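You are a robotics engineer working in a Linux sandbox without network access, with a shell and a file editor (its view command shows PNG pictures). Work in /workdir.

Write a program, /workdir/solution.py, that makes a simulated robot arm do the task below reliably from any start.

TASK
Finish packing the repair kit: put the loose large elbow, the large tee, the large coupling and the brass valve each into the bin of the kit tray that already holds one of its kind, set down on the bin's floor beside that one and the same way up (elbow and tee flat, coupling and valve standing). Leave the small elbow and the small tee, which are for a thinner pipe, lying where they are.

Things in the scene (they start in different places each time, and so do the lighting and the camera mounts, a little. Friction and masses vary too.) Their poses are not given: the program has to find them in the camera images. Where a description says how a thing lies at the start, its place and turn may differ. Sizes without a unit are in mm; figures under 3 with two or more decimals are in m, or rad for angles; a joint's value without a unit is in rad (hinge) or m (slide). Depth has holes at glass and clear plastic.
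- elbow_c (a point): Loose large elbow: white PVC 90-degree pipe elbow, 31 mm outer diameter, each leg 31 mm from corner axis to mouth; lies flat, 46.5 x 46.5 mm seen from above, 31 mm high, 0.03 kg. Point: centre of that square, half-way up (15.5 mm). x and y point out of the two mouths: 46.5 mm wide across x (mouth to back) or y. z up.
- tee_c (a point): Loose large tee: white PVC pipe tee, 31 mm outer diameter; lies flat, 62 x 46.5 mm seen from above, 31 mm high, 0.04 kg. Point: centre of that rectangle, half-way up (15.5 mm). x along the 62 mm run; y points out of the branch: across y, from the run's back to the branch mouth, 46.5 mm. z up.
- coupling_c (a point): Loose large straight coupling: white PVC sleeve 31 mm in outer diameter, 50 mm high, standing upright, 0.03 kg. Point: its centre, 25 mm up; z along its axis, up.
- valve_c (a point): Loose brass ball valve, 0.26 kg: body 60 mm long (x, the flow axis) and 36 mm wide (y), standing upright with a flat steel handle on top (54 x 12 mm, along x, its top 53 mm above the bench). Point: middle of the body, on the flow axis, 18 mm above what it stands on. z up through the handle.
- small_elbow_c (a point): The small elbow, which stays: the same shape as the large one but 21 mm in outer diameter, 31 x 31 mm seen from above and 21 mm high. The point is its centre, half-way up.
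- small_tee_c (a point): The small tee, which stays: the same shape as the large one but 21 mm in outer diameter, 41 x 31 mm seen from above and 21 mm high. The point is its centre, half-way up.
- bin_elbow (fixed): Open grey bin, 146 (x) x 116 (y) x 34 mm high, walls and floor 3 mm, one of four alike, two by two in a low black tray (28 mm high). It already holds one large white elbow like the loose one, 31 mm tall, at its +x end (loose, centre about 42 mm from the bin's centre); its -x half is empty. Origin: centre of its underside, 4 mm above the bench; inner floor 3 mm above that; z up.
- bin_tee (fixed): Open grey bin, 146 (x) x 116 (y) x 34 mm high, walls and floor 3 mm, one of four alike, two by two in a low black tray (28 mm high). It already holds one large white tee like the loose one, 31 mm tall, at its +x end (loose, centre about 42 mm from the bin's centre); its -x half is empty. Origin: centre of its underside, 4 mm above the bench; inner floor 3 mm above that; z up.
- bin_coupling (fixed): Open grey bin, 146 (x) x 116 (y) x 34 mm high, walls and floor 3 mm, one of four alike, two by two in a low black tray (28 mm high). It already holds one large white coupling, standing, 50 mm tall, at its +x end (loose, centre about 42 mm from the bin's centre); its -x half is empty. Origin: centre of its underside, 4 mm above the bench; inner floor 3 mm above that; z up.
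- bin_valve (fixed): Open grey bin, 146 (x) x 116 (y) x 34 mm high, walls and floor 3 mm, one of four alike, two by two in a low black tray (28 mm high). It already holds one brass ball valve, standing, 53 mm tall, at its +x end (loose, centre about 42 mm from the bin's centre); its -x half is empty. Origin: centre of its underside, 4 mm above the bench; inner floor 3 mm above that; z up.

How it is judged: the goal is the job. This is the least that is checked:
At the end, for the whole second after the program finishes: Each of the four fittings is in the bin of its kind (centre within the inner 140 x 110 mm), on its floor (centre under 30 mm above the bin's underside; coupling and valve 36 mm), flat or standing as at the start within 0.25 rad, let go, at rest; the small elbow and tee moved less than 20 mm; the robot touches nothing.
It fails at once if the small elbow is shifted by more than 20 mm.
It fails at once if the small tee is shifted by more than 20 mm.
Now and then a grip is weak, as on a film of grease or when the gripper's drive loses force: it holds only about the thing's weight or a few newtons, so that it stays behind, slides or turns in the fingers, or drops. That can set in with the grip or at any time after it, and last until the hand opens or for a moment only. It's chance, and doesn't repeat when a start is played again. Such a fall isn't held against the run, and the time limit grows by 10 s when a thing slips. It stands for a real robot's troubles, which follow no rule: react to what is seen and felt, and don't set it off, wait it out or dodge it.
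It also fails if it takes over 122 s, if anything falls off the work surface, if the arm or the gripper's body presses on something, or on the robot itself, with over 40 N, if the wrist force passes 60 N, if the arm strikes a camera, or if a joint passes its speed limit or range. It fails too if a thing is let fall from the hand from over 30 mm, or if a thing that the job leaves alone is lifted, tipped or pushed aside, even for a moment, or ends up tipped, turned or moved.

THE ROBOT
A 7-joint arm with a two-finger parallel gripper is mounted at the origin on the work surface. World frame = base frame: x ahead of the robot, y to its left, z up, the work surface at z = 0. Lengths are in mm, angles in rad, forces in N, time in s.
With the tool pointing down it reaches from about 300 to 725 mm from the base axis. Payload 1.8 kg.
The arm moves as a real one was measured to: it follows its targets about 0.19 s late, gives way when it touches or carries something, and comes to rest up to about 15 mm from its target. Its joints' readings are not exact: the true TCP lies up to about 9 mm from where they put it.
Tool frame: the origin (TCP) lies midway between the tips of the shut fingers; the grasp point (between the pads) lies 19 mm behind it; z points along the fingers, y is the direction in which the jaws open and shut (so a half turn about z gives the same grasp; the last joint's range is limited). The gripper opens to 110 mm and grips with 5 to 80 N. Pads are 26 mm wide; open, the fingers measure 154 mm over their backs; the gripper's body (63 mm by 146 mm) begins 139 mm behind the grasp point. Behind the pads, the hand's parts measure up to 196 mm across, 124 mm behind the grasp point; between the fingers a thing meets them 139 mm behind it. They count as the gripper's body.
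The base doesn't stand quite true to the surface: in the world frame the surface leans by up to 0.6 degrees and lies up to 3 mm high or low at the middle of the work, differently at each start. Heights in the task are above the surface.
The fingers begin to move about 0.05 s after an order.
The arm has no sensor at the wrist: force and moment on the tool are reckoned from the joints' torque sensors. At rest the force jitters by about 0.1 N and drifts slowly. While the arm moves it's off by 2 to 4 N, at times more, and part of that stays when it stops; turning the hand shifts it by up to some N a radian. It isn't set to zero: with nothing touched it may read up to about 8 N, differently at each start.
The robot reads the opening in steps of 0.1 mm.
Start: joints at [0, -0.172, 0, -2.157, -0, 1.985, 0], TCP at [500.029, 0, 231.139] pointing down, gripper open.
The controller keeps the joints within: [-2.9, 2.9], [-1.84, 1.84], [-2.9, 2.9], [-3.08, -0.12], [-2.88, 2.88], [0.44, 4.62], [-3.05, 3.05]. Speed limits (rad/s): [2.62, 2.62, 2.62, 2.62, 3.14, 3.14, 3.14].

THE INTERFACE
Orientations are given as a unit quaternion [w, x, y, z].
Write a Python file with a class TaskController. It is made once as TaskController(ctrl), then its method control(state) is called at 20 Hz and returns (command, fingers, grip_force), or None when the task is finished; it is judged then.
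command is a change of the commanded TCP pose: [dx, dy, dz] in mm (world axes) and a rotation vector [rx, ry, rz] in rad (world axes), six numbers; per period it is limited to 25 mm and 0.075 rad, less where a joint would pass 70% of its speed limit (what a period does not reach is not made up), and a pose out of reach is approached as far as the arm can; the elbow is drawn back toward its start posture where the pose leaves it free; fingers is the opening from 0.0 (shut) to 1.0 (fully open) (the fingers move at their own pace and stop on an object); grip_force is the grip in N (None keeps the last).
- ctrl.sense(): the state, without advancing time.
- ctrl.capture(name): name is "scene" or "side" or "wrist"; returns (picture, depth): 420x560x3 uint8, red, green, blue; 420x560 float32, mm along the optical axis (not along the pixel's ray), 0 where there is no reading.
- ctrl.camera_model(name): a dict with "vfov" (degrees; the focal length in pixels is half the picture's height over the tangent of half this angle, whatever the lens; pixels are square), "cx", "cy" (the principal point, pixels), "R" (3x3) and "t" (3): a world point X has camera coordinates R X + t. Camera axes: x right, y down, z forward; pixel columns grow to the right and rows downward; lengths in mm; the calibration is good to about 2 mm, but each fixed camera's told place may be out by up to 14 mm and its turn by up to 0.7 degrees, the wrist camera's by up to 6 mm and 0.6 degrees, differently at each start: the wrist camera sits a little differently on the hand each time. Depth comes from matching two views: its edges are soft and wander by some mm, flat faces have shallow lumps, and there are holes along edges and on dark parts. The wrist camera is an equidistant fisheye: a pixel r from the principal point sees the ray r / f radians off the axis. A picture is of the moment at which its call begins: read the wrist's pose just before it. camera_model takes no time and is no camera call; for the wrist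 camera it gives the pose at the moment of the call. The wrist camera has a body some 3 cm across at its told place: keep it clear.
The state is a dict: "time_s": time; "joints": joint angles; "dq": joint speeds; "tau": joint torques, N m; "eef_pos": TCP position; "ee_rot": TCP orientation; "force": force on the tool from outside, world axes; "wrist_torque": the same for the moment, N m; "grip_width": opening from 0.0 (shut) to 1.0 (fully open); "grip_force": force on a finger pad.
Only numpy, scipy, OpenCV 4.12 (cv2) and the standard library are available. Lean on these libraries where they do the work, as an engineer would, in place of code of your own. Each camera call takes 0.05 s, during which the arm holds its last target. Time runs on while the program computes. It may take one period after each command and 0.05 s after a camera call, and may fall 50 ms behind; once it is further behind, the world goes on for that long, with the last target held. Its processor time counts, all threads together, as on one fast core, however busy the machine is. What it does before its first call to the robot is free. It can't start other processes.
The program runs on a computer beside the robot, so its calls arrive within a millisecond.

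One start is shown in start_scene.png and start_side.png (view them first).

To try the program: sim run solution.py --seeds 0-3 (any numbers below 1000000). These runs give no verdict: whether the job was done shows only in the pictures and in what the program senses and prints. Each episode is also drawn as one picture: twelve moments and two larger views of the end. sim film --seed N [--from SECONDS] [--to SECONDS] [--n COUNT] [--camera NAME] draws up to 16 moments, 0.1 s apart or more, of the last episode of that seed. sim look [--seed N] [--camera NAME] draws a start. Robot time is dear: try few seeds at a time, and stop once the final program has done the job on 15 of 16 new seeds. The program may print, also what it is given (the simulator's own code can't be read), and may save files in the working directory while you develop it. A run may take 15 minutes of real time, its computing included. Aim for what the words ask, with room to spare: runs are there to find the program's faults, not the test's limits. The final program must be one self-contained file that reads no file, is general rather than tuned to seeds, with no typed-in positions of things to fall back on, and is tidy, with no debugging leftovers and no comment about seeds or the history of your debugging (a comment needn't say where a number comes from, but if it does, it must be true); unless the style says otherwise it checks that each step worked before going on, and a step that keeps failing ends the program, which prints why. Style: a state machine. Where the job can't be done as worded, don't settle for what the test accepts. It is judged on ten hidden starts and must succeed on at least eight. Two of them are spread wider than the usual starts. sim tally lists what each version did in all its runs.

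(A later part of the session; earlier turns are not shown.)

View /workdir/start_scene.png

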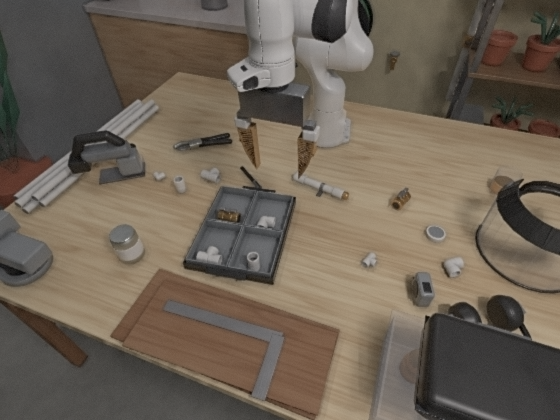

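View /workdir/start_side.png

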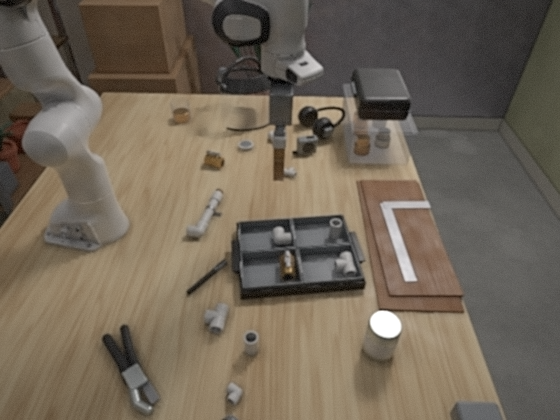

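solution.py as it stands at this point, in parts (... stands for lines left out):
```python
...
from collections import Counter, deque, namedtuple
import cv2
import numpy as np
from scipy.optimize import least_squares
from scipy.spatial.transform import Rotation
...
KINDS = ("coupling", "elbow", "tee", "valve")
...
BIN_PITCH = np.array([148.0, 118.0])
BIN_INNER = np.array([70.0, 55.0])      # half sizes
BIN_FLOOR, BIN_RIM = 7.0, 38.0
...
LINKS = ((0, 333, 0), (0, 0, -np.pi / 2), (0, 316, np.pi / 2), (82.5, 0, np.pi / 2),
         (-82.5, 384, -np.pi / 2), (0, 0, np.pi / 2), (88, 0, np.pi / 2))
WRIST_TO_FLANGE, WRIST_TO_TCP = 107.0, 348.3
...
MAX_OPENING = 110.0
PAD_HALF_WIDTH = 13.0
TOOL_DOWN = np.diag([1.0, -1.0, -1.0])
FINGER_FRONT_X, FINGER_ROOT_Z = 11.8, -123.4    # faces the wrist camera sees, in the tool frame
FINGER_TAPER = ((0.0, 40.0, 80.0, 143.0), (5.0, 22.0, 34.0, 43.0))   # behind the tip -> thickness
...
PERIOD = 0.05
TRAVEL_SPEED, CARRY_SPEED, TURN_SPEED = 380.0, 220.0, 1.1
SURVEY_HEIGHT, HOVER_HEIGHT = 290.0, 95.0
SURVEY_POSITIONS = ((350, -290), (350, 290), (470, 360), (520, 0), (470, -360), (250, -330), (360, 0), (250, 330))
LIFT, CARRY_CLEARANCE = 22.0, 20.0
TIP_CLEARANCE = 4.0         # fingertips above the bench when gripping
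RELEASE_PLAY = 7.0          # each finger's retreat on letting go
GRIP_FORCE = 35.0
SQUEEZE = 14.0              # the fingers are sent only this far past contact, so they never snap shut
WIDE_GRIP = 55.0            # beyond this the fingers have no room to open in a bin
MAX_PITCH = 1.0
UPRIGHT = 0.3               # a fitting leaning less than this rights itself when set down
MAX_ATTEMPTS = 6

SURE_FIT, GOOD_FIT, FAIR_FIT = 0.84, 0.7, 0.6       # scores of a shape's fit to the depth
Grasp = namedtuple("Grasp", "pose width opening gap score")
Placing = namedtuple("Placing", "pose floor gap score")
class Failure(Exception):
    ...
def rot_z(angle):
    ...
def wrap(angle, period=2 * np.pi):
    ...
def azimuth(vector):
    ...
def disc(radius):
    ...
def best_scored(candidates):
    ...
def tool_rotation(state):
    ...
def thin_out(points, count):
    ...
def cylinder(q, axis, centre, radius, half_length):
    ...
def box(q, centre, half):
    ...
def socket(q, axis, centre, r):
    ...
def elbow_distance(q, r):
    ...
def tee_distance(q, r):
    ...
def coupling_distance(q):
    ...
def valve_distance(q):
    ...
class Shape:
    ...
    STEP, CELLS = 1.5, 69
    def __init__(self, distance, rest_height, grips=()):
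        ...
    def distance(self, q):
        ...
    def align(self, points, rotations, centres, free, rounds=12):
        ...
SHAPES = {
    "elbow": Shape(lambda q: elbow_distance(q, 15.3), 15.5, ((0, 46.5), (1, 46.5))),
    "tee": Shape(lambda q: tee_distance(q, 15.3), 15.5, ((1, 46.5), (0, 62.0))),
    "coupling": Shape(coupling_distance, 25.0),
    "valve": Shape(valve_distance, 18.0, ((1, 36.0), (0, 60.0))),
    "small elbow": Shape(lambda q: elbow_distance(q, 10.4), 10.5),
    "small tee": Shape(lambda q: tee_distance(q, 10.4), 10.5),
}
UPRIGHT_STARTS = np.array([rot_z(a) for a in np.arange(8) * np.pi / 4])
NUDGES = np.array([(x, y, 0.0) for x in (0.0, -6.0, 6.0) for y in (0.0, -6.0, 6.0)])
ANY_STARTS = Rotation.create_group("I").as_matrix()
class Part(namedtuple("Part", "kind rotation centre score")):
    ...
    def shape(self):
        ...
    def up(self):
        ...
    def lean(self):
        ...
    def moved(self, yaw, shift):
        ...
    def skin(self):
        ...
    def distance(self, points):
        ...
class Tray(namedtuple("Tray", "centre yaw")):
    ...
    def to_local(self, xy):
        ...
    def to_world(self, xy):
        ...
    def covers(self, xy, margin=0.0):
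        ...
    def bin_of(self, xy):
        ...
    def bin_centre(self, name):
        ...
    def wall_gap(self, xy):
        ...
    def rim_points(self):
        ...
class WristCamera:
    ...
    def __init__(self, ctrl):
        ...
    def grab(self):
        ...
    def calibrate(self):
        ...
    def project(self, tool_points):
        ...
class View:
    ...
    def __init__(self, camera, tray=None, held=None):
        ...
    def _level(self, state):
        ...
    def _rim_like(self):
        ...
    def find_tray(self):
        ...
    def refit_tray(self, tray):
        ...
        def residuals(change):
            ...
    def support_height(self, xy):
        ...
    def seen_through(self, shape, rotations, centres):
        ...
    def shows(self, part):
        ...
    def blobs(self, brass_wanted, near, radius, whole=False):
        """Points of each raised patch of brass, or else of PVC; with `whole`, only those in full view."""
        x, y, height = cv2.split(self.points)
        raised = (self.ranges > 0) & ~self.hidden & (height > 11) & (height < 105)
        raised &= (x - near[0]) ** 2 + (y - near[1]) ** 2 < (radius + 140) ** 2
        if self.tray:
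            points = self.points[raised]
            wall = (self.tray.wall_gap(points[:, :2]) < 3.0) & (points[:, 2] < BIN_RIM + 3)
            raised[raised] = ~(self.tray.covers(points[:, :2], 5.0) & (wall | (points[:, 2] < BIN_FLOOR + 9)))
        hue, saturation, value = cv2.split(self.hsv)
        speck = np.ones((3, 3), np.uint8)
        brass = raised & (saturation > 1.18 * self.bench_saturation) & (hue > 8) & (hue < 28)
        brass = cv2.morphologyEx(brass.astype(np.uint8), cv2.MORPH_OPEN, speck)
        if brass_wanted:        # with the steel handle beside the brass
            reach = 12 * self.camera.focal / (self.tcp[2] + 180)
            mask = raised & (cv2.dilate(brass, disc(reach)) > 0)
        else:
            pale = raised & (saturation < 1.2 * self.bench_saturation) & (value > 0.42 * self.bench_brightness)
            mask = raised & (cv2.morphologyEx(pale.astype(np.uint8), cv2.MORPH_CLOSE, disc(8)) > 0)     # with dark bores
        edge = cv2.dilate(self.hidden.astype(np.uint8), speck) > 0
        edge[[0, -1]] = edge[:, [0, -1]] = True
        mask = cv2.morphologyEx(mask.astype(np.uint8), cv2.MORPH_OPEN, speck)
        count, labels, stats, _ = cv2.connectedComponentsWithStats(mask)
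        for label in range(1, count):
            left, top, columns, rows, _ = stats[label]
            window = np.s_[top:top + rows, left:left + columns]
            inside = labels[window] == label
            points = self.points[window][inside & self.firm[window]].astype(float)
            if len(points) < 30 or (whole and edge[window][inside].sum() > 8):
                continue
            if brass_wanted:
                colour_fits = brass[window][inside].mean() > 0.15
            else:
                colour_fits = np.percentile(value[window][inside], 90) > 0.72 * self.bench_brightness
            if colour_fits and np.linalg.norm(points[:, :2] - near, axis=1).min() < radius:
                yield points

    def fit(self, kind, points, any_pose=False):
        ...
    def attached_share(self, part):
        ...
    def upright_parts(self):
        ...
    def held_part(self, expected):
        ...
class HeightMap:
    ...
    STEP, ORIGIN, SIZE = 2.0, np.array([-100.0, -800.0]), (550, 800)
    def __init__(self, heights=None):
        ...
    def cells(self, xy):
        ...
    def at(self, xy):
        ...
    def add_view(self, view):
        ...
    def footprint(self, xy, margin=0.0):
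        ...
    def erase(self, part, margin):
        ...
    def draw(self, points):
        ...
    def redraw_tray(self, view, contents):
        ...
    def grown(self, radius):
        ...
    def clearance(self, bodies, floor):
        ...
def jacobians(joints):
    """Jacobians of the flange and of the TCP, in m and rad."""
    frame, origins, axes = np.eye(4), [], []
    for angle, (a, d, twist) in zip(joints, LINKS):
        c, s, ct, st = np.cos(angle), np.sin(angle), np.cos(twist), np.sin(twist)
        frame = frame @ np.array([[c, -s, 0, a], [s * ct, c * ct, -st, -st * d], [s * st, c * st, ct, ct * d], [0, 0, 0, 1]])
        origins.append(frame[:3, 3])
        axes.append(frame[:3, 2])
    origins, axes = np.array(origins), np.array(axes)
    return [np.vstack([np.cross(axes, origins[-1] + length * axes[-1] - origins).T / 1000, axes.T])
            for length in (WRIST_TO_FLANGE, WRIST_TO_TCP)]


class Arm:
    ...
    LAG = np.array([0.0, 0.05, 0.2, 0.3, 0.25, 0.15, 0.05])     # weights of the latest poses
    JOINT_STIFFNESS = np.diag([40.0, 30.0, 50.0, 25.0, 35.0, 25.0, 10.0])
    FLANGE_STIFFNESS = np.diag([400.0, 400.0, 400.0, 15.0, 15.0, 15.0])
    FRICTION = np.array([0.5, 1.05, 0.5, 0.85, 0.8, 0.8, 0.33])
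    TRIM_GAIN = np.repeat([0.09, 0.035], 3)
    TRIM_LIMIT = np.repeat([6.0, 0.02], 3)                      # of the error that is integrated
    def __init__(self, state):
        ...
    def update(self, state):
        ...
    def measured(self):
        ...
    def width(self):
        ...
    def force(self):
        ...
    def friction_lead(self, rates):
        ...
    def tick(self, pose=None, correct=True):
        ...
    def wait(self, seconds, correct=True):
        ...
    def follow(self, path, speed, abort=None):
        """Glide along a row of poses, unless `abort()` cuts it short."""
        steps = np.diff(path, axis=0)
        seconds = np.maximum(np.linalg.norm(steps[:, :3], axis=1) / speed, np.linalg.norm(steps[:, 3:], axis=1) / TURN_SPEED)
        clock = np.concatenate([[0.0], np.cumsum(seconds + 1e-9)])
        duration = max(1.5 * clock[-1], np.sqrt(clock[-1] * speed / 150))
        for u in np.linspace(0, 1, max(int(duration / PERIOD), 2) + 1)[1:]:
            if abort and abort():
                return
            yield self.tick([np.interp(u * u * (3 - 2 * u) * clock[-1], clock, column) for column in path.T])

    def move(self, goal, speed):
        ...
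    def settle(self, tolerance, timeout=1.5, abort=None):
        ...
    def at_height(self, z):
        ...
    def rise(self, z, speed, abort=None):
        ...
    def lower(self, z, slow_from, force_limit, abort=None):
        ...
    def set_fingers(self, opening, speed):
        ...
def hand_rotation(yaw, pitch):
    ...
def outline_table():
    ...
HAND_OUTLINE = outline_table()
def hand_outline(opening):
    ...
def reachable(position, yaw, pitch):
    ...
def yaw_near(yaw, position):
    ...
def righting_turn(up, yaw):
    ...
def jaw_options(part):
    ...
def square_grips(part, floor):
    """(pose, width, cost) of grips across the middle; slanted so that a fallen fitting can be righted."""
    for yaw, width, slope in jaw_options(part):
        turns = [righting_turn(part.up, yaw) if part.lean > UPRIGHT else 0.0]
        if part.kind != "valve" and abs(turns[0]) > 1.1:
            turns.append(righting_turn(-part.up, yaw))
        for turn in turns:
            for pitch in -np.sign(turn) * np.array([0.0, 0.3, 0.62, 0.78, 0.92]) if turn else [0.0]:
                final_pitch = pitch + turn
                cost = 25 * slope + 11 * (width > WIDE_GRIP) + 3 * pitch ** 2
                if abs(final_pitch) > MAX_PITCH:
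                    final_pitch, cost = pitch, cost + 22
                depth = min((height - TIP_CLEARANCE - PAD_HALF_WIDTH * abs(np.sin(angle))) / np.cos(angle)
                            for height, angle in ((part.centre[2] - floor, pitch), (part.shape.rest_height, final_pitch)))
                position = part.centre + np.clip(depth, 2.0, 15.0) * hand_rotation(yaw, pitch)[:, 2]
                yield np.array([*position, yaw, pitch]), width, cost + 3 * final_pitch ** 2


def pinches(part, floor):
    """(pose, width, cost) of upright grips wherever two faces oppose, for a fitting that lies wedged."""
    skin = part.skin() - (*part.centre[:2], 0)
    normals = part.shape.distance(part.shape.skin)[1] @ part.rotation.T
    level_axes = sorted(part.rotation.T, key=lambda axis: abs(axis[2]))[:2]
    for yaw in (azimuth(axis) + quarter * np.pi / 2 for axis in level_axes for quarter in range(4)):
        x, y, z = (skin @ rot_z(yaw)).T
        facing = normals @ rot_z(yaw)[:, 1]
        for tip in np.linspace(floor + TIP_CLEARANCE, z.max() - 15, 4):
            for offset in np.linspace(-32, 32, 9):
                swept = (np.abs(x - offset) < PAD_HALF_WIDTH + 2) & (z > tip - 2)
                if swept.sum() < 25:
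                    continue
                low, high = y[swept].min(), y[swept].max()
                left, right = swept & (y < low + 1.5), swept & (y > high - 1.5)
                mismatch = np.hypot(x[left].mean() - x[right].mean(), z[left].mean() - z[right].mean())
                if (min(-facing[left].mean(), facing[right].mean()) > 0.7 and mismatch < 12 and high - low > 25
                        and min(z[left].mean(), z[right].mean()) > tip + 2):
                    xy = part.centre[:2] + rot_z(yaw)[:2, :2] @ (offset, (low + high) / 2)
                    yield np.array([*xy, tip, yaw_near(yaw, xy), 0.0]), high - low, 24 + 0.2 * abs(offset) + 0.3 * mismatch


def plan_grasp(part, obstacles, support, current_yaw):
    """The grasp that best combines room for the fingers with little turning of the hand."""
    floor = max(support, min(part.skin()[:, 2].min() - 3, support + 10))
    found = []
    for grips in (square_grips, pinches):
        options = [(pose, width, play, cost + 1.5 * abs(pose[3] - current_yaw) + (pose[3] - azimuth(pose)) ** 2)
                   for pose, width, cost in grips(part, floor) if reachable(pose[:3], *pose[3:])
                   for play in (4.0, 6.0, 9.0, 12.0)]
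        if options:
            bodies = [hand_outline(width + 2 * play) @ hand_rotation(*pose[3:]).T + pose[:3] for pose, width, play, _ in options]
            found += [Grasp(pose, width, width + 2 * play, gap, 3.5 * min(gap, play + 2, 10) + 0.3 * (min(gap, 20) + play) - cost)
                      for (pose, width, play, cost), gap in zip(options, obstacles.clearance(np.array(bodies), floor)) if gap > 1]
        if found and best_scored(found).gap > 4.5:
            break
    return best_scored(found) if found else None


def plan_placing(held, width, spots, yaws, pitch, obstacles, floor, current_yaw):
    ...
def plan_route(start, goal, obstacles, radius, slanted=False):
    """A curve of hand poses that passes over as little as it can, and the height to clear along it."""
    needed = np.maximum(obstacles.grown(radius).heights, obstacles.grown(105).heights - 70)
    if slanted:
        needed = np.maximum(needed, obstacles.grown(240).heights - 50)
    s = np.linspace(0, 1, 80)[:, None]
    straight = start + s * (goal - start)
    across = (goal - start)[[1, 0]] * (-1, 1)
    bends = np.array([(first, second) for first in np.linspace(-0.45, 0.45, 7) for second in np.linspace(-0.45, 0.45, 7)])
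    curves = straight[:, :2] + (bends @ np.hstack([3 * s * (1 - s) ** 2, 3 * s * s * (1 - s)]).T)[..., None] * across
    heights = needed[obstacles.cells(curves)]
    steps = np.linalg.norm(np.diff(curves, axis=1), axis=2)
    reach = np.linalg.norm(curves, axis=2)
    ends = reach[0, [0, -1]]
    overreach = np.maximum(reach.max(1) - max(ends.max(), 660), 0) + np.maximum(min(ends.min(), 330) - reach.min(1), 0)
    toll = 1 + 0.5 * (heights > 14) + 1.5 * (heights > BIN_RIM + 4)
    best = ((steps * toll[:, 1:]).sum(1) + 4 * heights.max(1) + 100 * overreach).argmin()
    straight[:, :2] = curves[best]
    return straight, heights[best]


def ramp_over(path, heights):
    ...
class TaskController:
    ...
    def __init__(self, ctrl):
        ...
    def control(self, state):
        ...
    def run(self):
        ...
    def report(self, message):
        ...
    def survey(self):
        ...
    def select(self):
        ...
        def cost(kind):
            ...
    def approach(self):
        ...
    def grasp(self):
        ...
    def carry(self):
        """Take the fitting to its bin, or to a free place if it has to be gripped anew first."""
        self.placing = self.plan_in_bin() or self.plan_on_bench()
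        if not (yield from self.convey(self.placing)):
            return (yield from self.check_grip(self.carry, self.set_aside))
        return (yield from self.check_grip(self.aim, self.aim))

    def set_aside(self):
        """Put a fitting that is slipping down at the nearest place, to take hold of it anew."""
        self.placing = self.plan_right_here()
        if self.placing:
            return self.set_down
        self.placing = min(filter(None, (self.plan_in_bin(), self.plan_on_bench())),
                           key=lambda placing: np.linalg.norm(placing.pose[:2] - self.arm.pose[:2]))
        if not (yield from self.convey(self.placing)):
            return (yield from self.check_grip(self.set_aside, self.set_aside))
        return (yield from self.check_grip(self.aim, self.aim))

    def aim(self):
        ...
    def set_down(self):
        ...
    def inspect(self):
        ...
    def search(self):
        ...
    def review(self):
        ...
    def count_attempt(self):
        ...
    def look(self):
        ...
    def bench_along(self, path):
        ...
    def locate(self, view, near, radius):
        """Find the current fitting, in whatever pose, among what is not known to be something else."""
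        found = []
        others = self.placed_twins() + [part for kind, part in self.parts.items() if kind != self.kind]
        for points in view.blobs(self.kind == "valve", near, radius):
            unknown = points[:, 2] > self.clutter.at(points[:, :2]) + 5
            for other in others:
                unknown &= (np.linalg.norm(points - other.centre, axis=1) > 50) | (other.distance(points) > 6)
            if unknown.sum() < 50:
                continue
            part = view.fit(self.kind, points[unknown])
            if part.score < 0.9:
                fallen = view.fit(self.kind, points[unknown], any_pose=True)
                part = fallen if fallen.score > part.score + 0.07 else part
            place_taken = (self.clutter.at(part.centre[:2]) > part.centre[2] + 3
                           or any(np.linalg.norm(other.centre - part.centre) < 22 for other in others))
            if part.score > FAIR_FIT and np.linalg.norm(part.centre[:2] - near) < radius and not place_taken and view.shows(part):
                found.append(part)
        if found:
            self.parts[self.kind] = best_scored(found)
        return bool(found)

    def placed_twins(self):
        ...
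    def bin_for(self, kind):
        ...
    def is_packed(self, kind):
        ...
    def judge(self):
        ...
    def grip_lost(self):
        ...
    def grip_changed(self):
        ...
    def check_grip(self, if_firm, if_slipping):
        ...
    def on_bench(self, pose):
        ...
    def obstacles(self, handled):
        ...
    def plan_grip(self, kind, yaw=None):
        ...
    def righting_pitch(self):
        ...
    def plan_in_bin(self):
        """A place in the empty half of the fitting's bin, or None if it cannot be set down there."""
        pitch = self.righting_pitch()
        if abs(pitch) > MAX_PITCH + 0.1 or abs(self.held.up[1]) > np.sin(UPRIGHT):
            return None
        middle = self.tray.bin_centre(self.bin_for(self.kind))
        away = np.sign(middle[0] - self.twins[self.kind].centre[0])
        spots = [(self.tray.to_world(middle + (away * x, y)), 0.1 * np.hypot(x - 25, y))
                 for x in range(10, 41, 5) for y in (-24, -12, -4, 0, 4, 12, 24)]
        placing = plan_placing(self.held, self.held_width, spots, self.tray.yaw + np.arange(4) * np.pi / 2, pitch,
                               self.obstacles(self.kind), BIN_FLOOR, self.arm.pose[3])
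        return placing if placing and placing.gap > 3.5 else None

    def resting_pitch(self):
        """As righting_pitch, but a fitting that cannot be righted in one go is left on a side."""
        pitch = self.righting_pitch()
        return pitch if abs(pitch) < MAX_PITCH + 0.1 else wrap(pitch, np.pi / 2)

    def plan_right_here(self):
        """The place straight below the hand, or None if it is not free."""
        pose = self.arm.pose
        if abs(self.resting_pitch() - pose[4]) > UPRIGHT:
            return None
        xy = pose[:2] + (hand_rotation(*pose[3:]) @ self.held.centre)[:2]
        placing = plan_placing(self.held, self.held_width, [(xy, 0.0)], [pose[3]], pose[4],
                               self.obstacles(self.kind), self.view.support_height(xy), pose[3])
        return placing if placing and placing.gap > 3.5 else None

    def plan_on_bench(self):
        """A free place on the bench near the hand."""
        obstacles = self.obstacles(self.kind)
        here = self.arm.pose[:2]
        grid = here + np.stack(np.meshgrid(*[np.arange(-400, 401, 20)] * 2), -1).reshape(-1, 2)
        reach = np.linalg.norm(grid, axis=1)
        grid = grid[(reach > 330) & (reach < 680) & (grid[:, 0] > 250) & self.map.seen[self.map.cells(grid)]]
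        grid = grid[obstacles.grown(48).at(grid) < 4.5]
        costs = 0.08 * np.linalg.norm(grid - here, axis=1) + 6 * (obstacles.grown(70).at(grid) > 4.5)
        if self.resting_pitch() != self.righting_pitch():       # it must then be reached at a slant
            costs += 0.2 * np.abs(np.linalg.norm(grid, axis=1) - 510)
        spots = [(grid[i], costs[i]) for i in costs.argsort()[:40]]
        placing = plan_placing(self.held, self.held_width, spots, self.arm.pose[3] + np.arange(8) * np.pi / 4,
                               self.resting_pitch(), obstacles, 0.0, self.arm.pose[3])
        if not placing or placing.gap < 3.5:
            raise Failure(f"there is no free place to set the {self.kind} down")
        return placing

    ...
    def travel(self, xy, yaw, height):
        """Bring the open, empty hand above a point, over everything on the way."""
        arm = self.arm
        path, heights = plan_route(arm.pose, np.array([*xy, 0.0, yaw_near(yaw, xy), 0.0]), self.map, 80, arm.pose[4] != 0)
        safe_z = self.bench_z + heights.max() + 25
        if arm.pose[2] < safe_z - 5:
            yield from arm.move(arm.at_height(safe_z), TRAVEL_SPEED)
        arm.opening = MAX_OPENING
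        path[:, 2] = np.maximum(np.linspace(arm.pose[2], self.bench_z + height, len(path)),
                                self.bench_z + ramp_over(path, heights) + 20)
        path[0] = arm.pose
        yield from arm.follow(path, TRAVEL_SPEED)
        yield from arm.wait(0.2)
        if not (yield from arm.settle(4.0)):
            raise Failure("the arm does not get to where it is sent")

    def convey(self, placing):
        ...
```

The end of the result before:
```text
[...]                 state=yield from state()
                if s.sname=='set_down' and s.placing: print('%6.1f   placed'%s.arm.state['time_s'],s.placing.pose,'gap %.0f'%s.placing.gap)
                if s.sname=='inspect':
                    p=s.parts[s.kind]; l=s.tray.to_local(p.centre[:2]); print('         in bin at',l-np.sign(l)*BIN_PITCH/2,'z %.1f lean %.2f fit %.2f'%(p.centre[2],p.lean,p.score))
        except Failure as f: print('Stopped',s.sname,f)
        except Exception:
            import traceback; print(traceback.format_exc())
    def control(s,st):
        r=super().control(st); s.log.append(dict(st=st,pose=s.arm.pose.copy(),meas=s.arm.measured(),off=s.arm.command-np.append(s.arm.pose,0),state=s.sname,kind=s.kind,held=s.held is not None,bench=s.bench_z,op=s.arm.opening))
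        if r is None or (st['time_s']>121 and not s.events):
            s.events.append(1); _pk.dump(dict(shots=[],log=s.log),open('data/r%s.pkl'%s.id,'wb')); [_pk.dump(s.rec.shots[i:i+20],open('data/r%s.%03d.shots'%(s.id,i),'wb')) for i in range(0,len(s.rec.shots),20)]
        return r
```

```bash
cd /workdir && sed -n 336,364p solution.py; echo -------; sed -n 895,1012p solution.py; echo ------; sed -n 1298,1330p solution.py; awk 'length>120{print FILENAME": "FNR": "length}' solution.py
```

```text
        wood = self.valid[sparse] & (self.hsv[sparse][..., 1] > 40)
        offsets = self.tool_points[sparse][wood] @ tool.T
        near = (np.abs(offsets[:, 2] + tcp[2]) < 30) & (np.linalg.norm(offsets[:, :2], axis=1) < 450)
        if near.sum() < 100:
            raise Failure("the bench is not to be seen")
        basis, z = np.column_stack([offsets[near, :2], np.ones(near.sum())]), offsets[near, 2]
        triples = np.random.default_rng(0).integers(len(z), size=(80, 3))
        planes = (np.linalg.pinv(basis[triples]) @ z[triples][..., None])[..., 0]
        plane = planes[(np.abs(planes @ basis.T - z) < 1.5).sum(1).argmax()]
        for _ in range(3):
            on_plane = np.abs(basis @ plane - z) < 2.0
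            plane = np.linalg.lstsq(basis[on_plane], z[on_plane], rcond=None)[0]
        self.bench_z = tcp[2] + plane[2]
        _, self.bench_saturation, self.bench_brightness = np.median(self.hsv[sparse][wood][near][on_plane], 0)
        self.tool = Rotation.from_rotvec([-plane[1], plane[0], 0.0]).as_matrix() @ tool
        self.tcp = np.array([tcp[0], tcp[1], -plane[2]])
        self.points = cv2.transform(self.tool_points, np.column_stack([self.tool, self.tcp]))

    def _rim_like(self):
        height = self.points[..., 2]
        grey = (self.hsv[..., 1] < 70) & (self.hsv[..., 2] < self.bench_brightness)
        return self.points[self.valid & grey & (height > 27) & (height < 42)][:, :2].astype(float)

    def find_tray(self):
        """Match the grid of bin walls against everything of their height."""
        step, cells = 5.0, 180
        origin = self.tcp[:2] + (80.0, 0.0) - step * cells / 2
        index = ((self._rim_like() - origin) / step).astype(int)
        index = index[((index >= 0) & (index < cells)).all(1)]
-------
        self.camera = WristCamera(ctrl)
        self.map = HeightMap()
        self.clutter = None         # the things outside the tray that stay where they are
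        self.bench_z = 0.0          # the bench in the arm's coordinates, near the hand
        self.bench_seen = []        # (x, y, bench_z) of every view
        self.view = None            # the latest one
        self.tray = None
        self.twins = {}             # kind -> the fitting that the tray held from the start, in the tray's frame
        self.parts = {}             # kind -> the fitting to be packed, as last seen
        self.packed = set()
        self.reviewed = False       # whether the tray has been looked over since the last grasp
        self.attempts = Counter()
        self.kind = None            # the fitting being worked on
        self.grip = None            # its planned grasp
        self.held = None            # its pose in the tool frame
        self.held_width = None
        self.weak_grip = False
        self.placing = None         # where it is to be set down
        self.commands = self.run()

    def control(self, state):
        self.arm.update(state)
        return next(self.commands, None)

    def run(self):
        state = self.survey
        try:
            while state:
                state = yield from state()
        except Failure as failure:
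            print(f"Stopped in state {state.__name__}: {failure}")

    def report(self, message):
        print(f"{self.arm.state['time_s']:6.1f} s  {self.kind}: {message}")

    # States

    def survey(self):
        """Find the tray, which bin holds what, and the four loose fittings."""
        if not any(self.camera.calibrate() for _ in range(3)):
            raise Failure("the wrist camera does not show the fingers")
        for count, position in enumerate((None, *SURVEY_POSITIONS)):
            if position:
                yield from self.arm.move([*position, SURVEY_HEIGHT, 0.0, 0.0], TRAVEL_SPEED)
                yield from self.arm.settle(6.0)
            view = self.look()
            self.tray = self.tray or view.find_tray()
            if not self.tray:
                continue
            for part in view.upright_parts():
                known = self.parts
                if self.tray.covers(part.centre[:2]):
                    known, part = self.twins, part.moved(0.0, -self.tray.centre).moved(-self.tray.yaw, (0, 0))
                if part.kind in KINDS and (part.kind not in known or part.score > known[part.kind].score):
                    known[part.kind] = part
            bins = {self.bin_for(kind) for kind in self.twins}
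            if count >= 2 and len(bins) == sum(part.score > SURE_FIT for part in self.parts.values()) == len(KINDS):
                break
        if not self.tray:
            raise Failure("the tray was not found")
        if len(bins) < len(KINDS) or len(self.parts) < len(KINDS):
            raise Failure(f"found only {sorted(self.parts)} loose and {sorted(self.twins)} in {len(bins)} bins")
        clutter = HeightMap(self.map.heights)
        for part in self.parts.values():
            clutter.erase(part, 14)
        clutter.heights[clutter.footprint(self.tray.rim_points()[:, :2], 10)] = 0
        self.clutter = clutter.grown(4)
        return self.select

    def select(self):
        """Take next the nearest fitting that leaves the fingers room."""
        yield self.arm.tick()
        waiting = [kind for kind in KINDS if kind not in self.packed]
        if not waiting and not self.reviewed:
            return self.review
        if not waiting:
            print("All four fittings are packed.")
            return None

        def cost(kind):
            grip = self.plan_grip(kind)
            distance = np.linalg.norm(self.parts[kind].centre[:2] - self.arm.pose[:2])
            return distance + (200 * max(8 - grip.gap, 0) + 1000 * (grip.width > WIDE_GRIP) if grip else 5000)

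        self.kind = min(waiting, key=cost)
        return self.approach

    def approach(self):
        """Hover over the fitting, turned as for the grasp, and measure it from there."""
        self.count_attempt()
        for _ in range(2):
            xy, grip = self.parts[self.kind].centre[:2], self.plan_grip(self.kind)
            yield from self.travel(xy, grip.pose[3] if grip else azimuth(xy), HOVER_HEIGHT)
            self.map.erase(self.parts[self.kind], 12)
            if not self.locate(self.look(), xy, 45):
                self.report("not where it was seen last")
                return self.search
            if self.is_packed(self.kind):
                return self.judge()
            self.grip = self.plan_grip(self.kind, self.arm.pose[3])
            if self.grip and abs(self.grip.pose[3] - self.arm.pose[3]) < 0.6:
                break
        if not self.grip:
            raise Failure(f"the {self.kind} is out of reach or leaves the fingers no room")
        return self.grasp

    def grasp(self):
        """Go down around the fitting, close, lift, and check that it came along."""
        arm, part, pose = self.arm, self.parts[self.kind], self.on_bench(self.grip.pose)
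        hover_z = arm.pose[2]
        arm.opening, arm.grip_force = self.grip.opening, GRIP_FORCE
        yield from arm.move([*pose[:2], hover_z, *pose[3:]], CARRY_SPEED)
        if (yield from arm.settle(2.5)):
            yield from arm.lower(pose[2], pose[2], 6.0)
        if arm.measured()[2] > pose[2] + 5:
            self.report("the fingers did not get down around it")
            yield from arm.rise(hover_z, CARRY_SPEED)
            return self.approach
------
        path[:, 2] = np.maximum(np.linspace(arm.pose[2], self.bench_z + height, len(path)),
                                self.bench_z + ramp_over(path, heights) + 20)
        path[0] = arm.pose
        yield from arm.follow(path, TRAVEL_SPEED)
        yield from arm.wait(0.2)
        if not (yield from arm.settle(4.0)):
            raise Failure("the arm does not get to where it is sent")

    def convey(self, placing):
        """Carry the held fitting to above its place, low but clear of everything. False if the grip fails."""
        arm, skin = self.arm, self.held.skin()
        slanted = max(abs(arm.pose[4]), abs(placing.pose[4])) > 0.2
        radius = max(np.linalg.norm(skin[:, :2], axis=1).max() + 12, self.held_width / 2 + 24) + 25 * slanted
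        obstacles = self.obstacles(self.kind)
        unseen = cv2.erode((~self.map.seen).astype(np.uint8), disc(4)) > 0
        obstacles.heights[unseen] = np.maximum(obstacles.heights[unseen], BIN_RIM)
        path, heights = plan_route(arm.pose, placing.pose, obstacles, radius, slanted)
        body = np.concatenate([skin, hand_outline(self.held_width)])
        hang = max(-(body @ hand_rotation(0.0, pitch)[2]).min() for pitch in path[::20, 4].tolist() + [placing.pose[4]])
        path[:, 2] = self.bench_along(path) + ramp_over(path, heights) + hang + CARRY_CLEARANCE
        yield from arm.rise(path[0, 2], 150, abort=self.grip_changed)
        path[:, 2] = np.maximum(path[:, 2], np.linspace(arm.pose[2], arm.pose[2] - 150, len(path)))
        yield from arm.follow(path, CARRY_SPEED, abort=self.grip_changed)
        yield from arm.settle(3.0, abort=self.grip_changed)
        return not self.grip_changed()
solution.py: 426: 121
solution.py: 578: 125
solution.py: 663: 125
solution.py: 792: 122
solution.py: 816: 123
solution.py: 828: 129
solution.py: 829: 130
solution.py: 830: 130
solution.py: 866: 122
solution.py: 1157: 130
solution.py: 1293: 122
```

```bash
cd /workdir && cp solution.py solution_prev.py && python3 - <<'E'
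s=open('solution.py').read()
def r(a,b):
    global s
    assert s.count(a)==1,a
    s=s.replace(a,b)
r("""            mask = raised & (cv2.morphologyEx(pale.astype(np.uint8), cv2.MORPH_CLOSE, disc(8)) > 0)     # with dark bores
""","""            with_bores = cv2.morphologyEx(pale.astype(np.uint8), cv2.MORPH_CLOSE, disc(8))
            mask = raised & (with_bores > 0)
""")
r("""        frame = frame @ np.array([[c, -s, 0, a], [s * ct, c * ct, -st, -st * d], [s * st, c * st, ct, ct * d], [0, 0, 0, 1]])
""","""        frame = frame @ np.array([[c, -s, 0, a], [s * ct, c * ct, -st, -st * d],
                                  [s * st, c * st, ct, ct * d], [0, 0, 0, 1]])
""")
r("""        seconds = np.maximum(np.linalg.norm(steps[:, :3], axis=1) / speed, np.linalg.norm(steps[:, 3:], axis=1) / TURN_SPEED)
""","""        seconds = np.maximum(np.linalg.norm(steps[:, :3], axis=1) / speed,
                             np.linalg.norm(steps[:, 3:], axis=1) / TURN_SPEED)
""")
r("""                depth = min((height - TIP_CLEARANCE - PAD_HALF_WIDTH * abs(np.sin(angle))) / np.cos(angle)
                            for height, angle in ((part.centre[2] - floor, pitch), (part.shape.rest_height, final_pitch)))
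""","""                stances = ((part.centre[2] - floor, pitch), (part.shape.rest_height, final_pitch))
                depth = min((height - TIP_CLEARANCE - PAD_HALF_WIDTH * abs(np.sin(angle))) / np.cos(angle)
                            for height, angle in stances)
""")
r("""                    yield np.array([*xy, tip, yaw_near(yaw, xy), 0.0]), high - low, 24 + 0.2 * abs(offset) + 0.3 * mismatch
""","""                    cost = 24 + 0.2 * abs(offset) + 0.3 * mismatch
                    yield np.array([*xy, tip, yaw_near(yaw, xy), 0.0]), high - low, cost
""")
r("""            bodies = [hand_outline(width + 2 * play) @ hand_rotation(*pose[3:]).T + pose[:3] for pose, width, play, _ in options]
            found += [Grasp(pose, width, width + 2 * play, gap, 3.5 * min(gap, play + 2, 10) + 0.3 * (min(gap, 20) + play) - cost)
                      for (pose, width, play, cost), gap in zip(options, obstacles.clearance(np.array(bodies), floor)) if gap > 1]
""","""            bodies = np.array([hand_outline(width + 2 * play) @ hand_rotation(*pose[3:]).T + pose[:3]
                               for pose, width, play, _ in options])
            for (pose, width, play, cost), gap in zip(options, obstacles.clearance(bodies, floor)):
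                if gap > 1:
                    room = 3.5 * min(gap, play + 2, 10) + 0.3 * (min(gap, 20) + play)
                    found.append(Grasp(pose, width, width + 2 * play, gap, room - cost))
""")
r("""    bends = np.array([(first, second) for first in np.linspace(-0.45, 0.45, 7) for second in np.linspace(-0.45, 0.45, 7)])
""","""    bulges = np.linspace(-0.45, 0.45, 7)
    bends = np.array([(first, second) for first in bulges for second in bulges])
""")
r("""            if part.score > FAIR_FIT and np.linalg.norm(part.centre[:2] - near) < radius and not place_taken and view.shows(part):
""","""            nearby = np.linalg.norm(part.centre[:2] - near) < radius
            if part.score > FAIR_FIT and nearby and not place_taken and view.shows(part):
""")
r("""        path, heights = plan_route(arm.pose, np.array([*xy, 0.0, yaw_near(yaw, xy), 0.0]), self.map, 80, arm.pose[4] != 0)
""","""        goal = np.array([*xy, 0.0, yaw_near(yaw, xy), 0.0])
        path, heights = plan_route(arm.pose, goal, self.map, 80, slanted=arm.pose[4] != 0)
""")
# no place anywhere is the failure, not merely none on the bench
r("""        self.placing = self.plan_in_bin() or self.plan_on_bench()
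        if not (yield""","""        self.placing = self.plan_in_bin() or self.nearest([self.plan_on_bench()])
        if not (yield""")
r("""        self.placing = min(filter(None, (self.plan_in_bin(), self.plan_on_bench())),
                           key=lambda placing: np.linalg.norm(placing.pose[:2] - self.arm.pose[:2]))
""","""        self.placing = self.nearest([self.plan_in_bin(), self.plan_on_bench()])
""")
r("""        if not placing or placing.gap < 3.5:
            raise Failure(f"there is no free place to set the {self.kind} down")
        return placing
""","""        return placing if placing and placing.gap > 3.5 else None

    def nearest(self, placings):
        \"\"\"Of those placings that could be planned, the one nearest to the hand.\"\"\"
        if not any(placings):
            raise Failure(f"there is no free place to set the {self.kind} down")
        return min(filter(None, placings), key=lambda placing: np.linalg.norm(placing.pose[:2] - self.arm.pose[:2]))
""")
r('''"""A free place on the bench near the hand."""''','''"""A free place on the bench near the hand, or None."""''')
s=s.replace("placing.gap > 3.5","placing.gap > MIN_PLACING_GAP")
r("""GRIP_FORCE = 35.0
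""","""MIN_PLACING_GAP = 3.5       # between what is lowered and what stands around it
GRIP_FORCE = 35.0
""")
open('solution.py','w').write(s)
E
awk 'length>120{print FILENAME": "FNR": "length}' solution.py
python3 - <<'E'
import ast,re,collections
s=open('/workdir/solution.py').read(); t=ast.parse(s)
words=collections.Counter(re.findall(r'[A-Za-z_]\w*',s))
for n in ast.walk(t):
    if isinstance(n,(ast.FunctionDef,ast.ClassDef)) and words[n.name]<2: print('unused def',n.name)
    if isinstance(n,ast.Name) and isinstance(n.ctx,ast.Store) and words[n.id]<2: print('unused',n.id)
    if isinstance(n,ast.Attribute) and isinstance(n.ctx,ast.Store) and words[n.attr]<2: print('unused attr',n.attr)
E
sim run solution.py --seeds 100-103
```

```text
unused def control
seed 100: ran (60.41 s, 0.56 s of it while the program computed)
  peaks (forces smoothed over 0.04 s; joint_speed as a share of its limit): {'wrist_N': 7.74, 'joint_speed': 0.4}
  printed:
      19.2 s  tee: packed
      31.0 s  coupling: packed
      46.1 s  elbow: packed
      57.6 s  valve: packed
    All four fittings are packed.
seed 101: ran (34.06 s, 0.61 s of it while the program computed)
  peaks (forces smoothed over 0.04 s; joint_speed as a share of its limit): {'wrist_N': 16.03, 'joint_speed': 0.37}
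  printed:
       9.8 s  valve: is held with 5 N, has slid 1 mm and turned 0.00 rad
      12.5 s  valve: not packed yet, leaning 0.00 rad
      23.4 s  valve: met something 31 mm above where it should stand
      27.1 s  valve: met something 31 mm above where it should stand
      29.1 s  valve: met something 31 mm above where it should stand
      31.0 s  valve: met something 31 mm above where it should stand
      32.8 s  valve: met something 31 mm above where it should stand
    Stopped in state set_down: the valve is still not packed after 6 attempts
seed 102: ran (67.18 s, 0.78 s of it while the program computed)
  peaks (forces smoothed over 0.04 s; joint_speed as a share of its limit): {'wrist_N': 9.9, 'joint_speed': 0.33}
  printed:
      17.2 s  coupling: packed
      22.7 s  tee: is held with 2 N, has slid 1 mm and turned 0.00 rad
      25.4 s  tee: not packed yet, leaning 0.00 rad
      35.7 s  tee: packed
      50.8 s  valve: packed
      64.3 s  elbow: packed
    All four fittings are packed.
seed 103: ran (46.9 s, 0.7 s of it while the program computed)
  peaks (forces smoothed over 0.04 s; joint_speed as a share of its limit): {'wrist_N': 11.42, 'joint_speed': 0.24}
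  printed:
      16.2 s  coupling: packed
      27.7 s  tee: packed
      36.4 s  valve: met something 25 mm above where it should stand
      39.5 s  valve: met something 27 mm above where it should stand
      41.1 s  valve: met something 28 mm above where it should stand
      42.6 s  valve: met something 28 mm above where it should stand
      44.1 s  valve: met something 28 mm above where it should stand
      45.6 s  valve: met something 28 mm above where it should stand
    Stopped in state set_down: the valve is still not packed after 6 attempts
seed 100 drawn, picture: /workdir/pics/film_37_100.png
seed 101 drawn, picture: /workdir/pics/film_37_101.png
seed 102 drawn, picture: /workdir/pics/film_37_102.png
seed 103 drawn, picture: /workdir/pics/film_37_103.png
4 run
```

View /workdir/pics/film_37_101.png

View /workdir/pics/film_37_103.png

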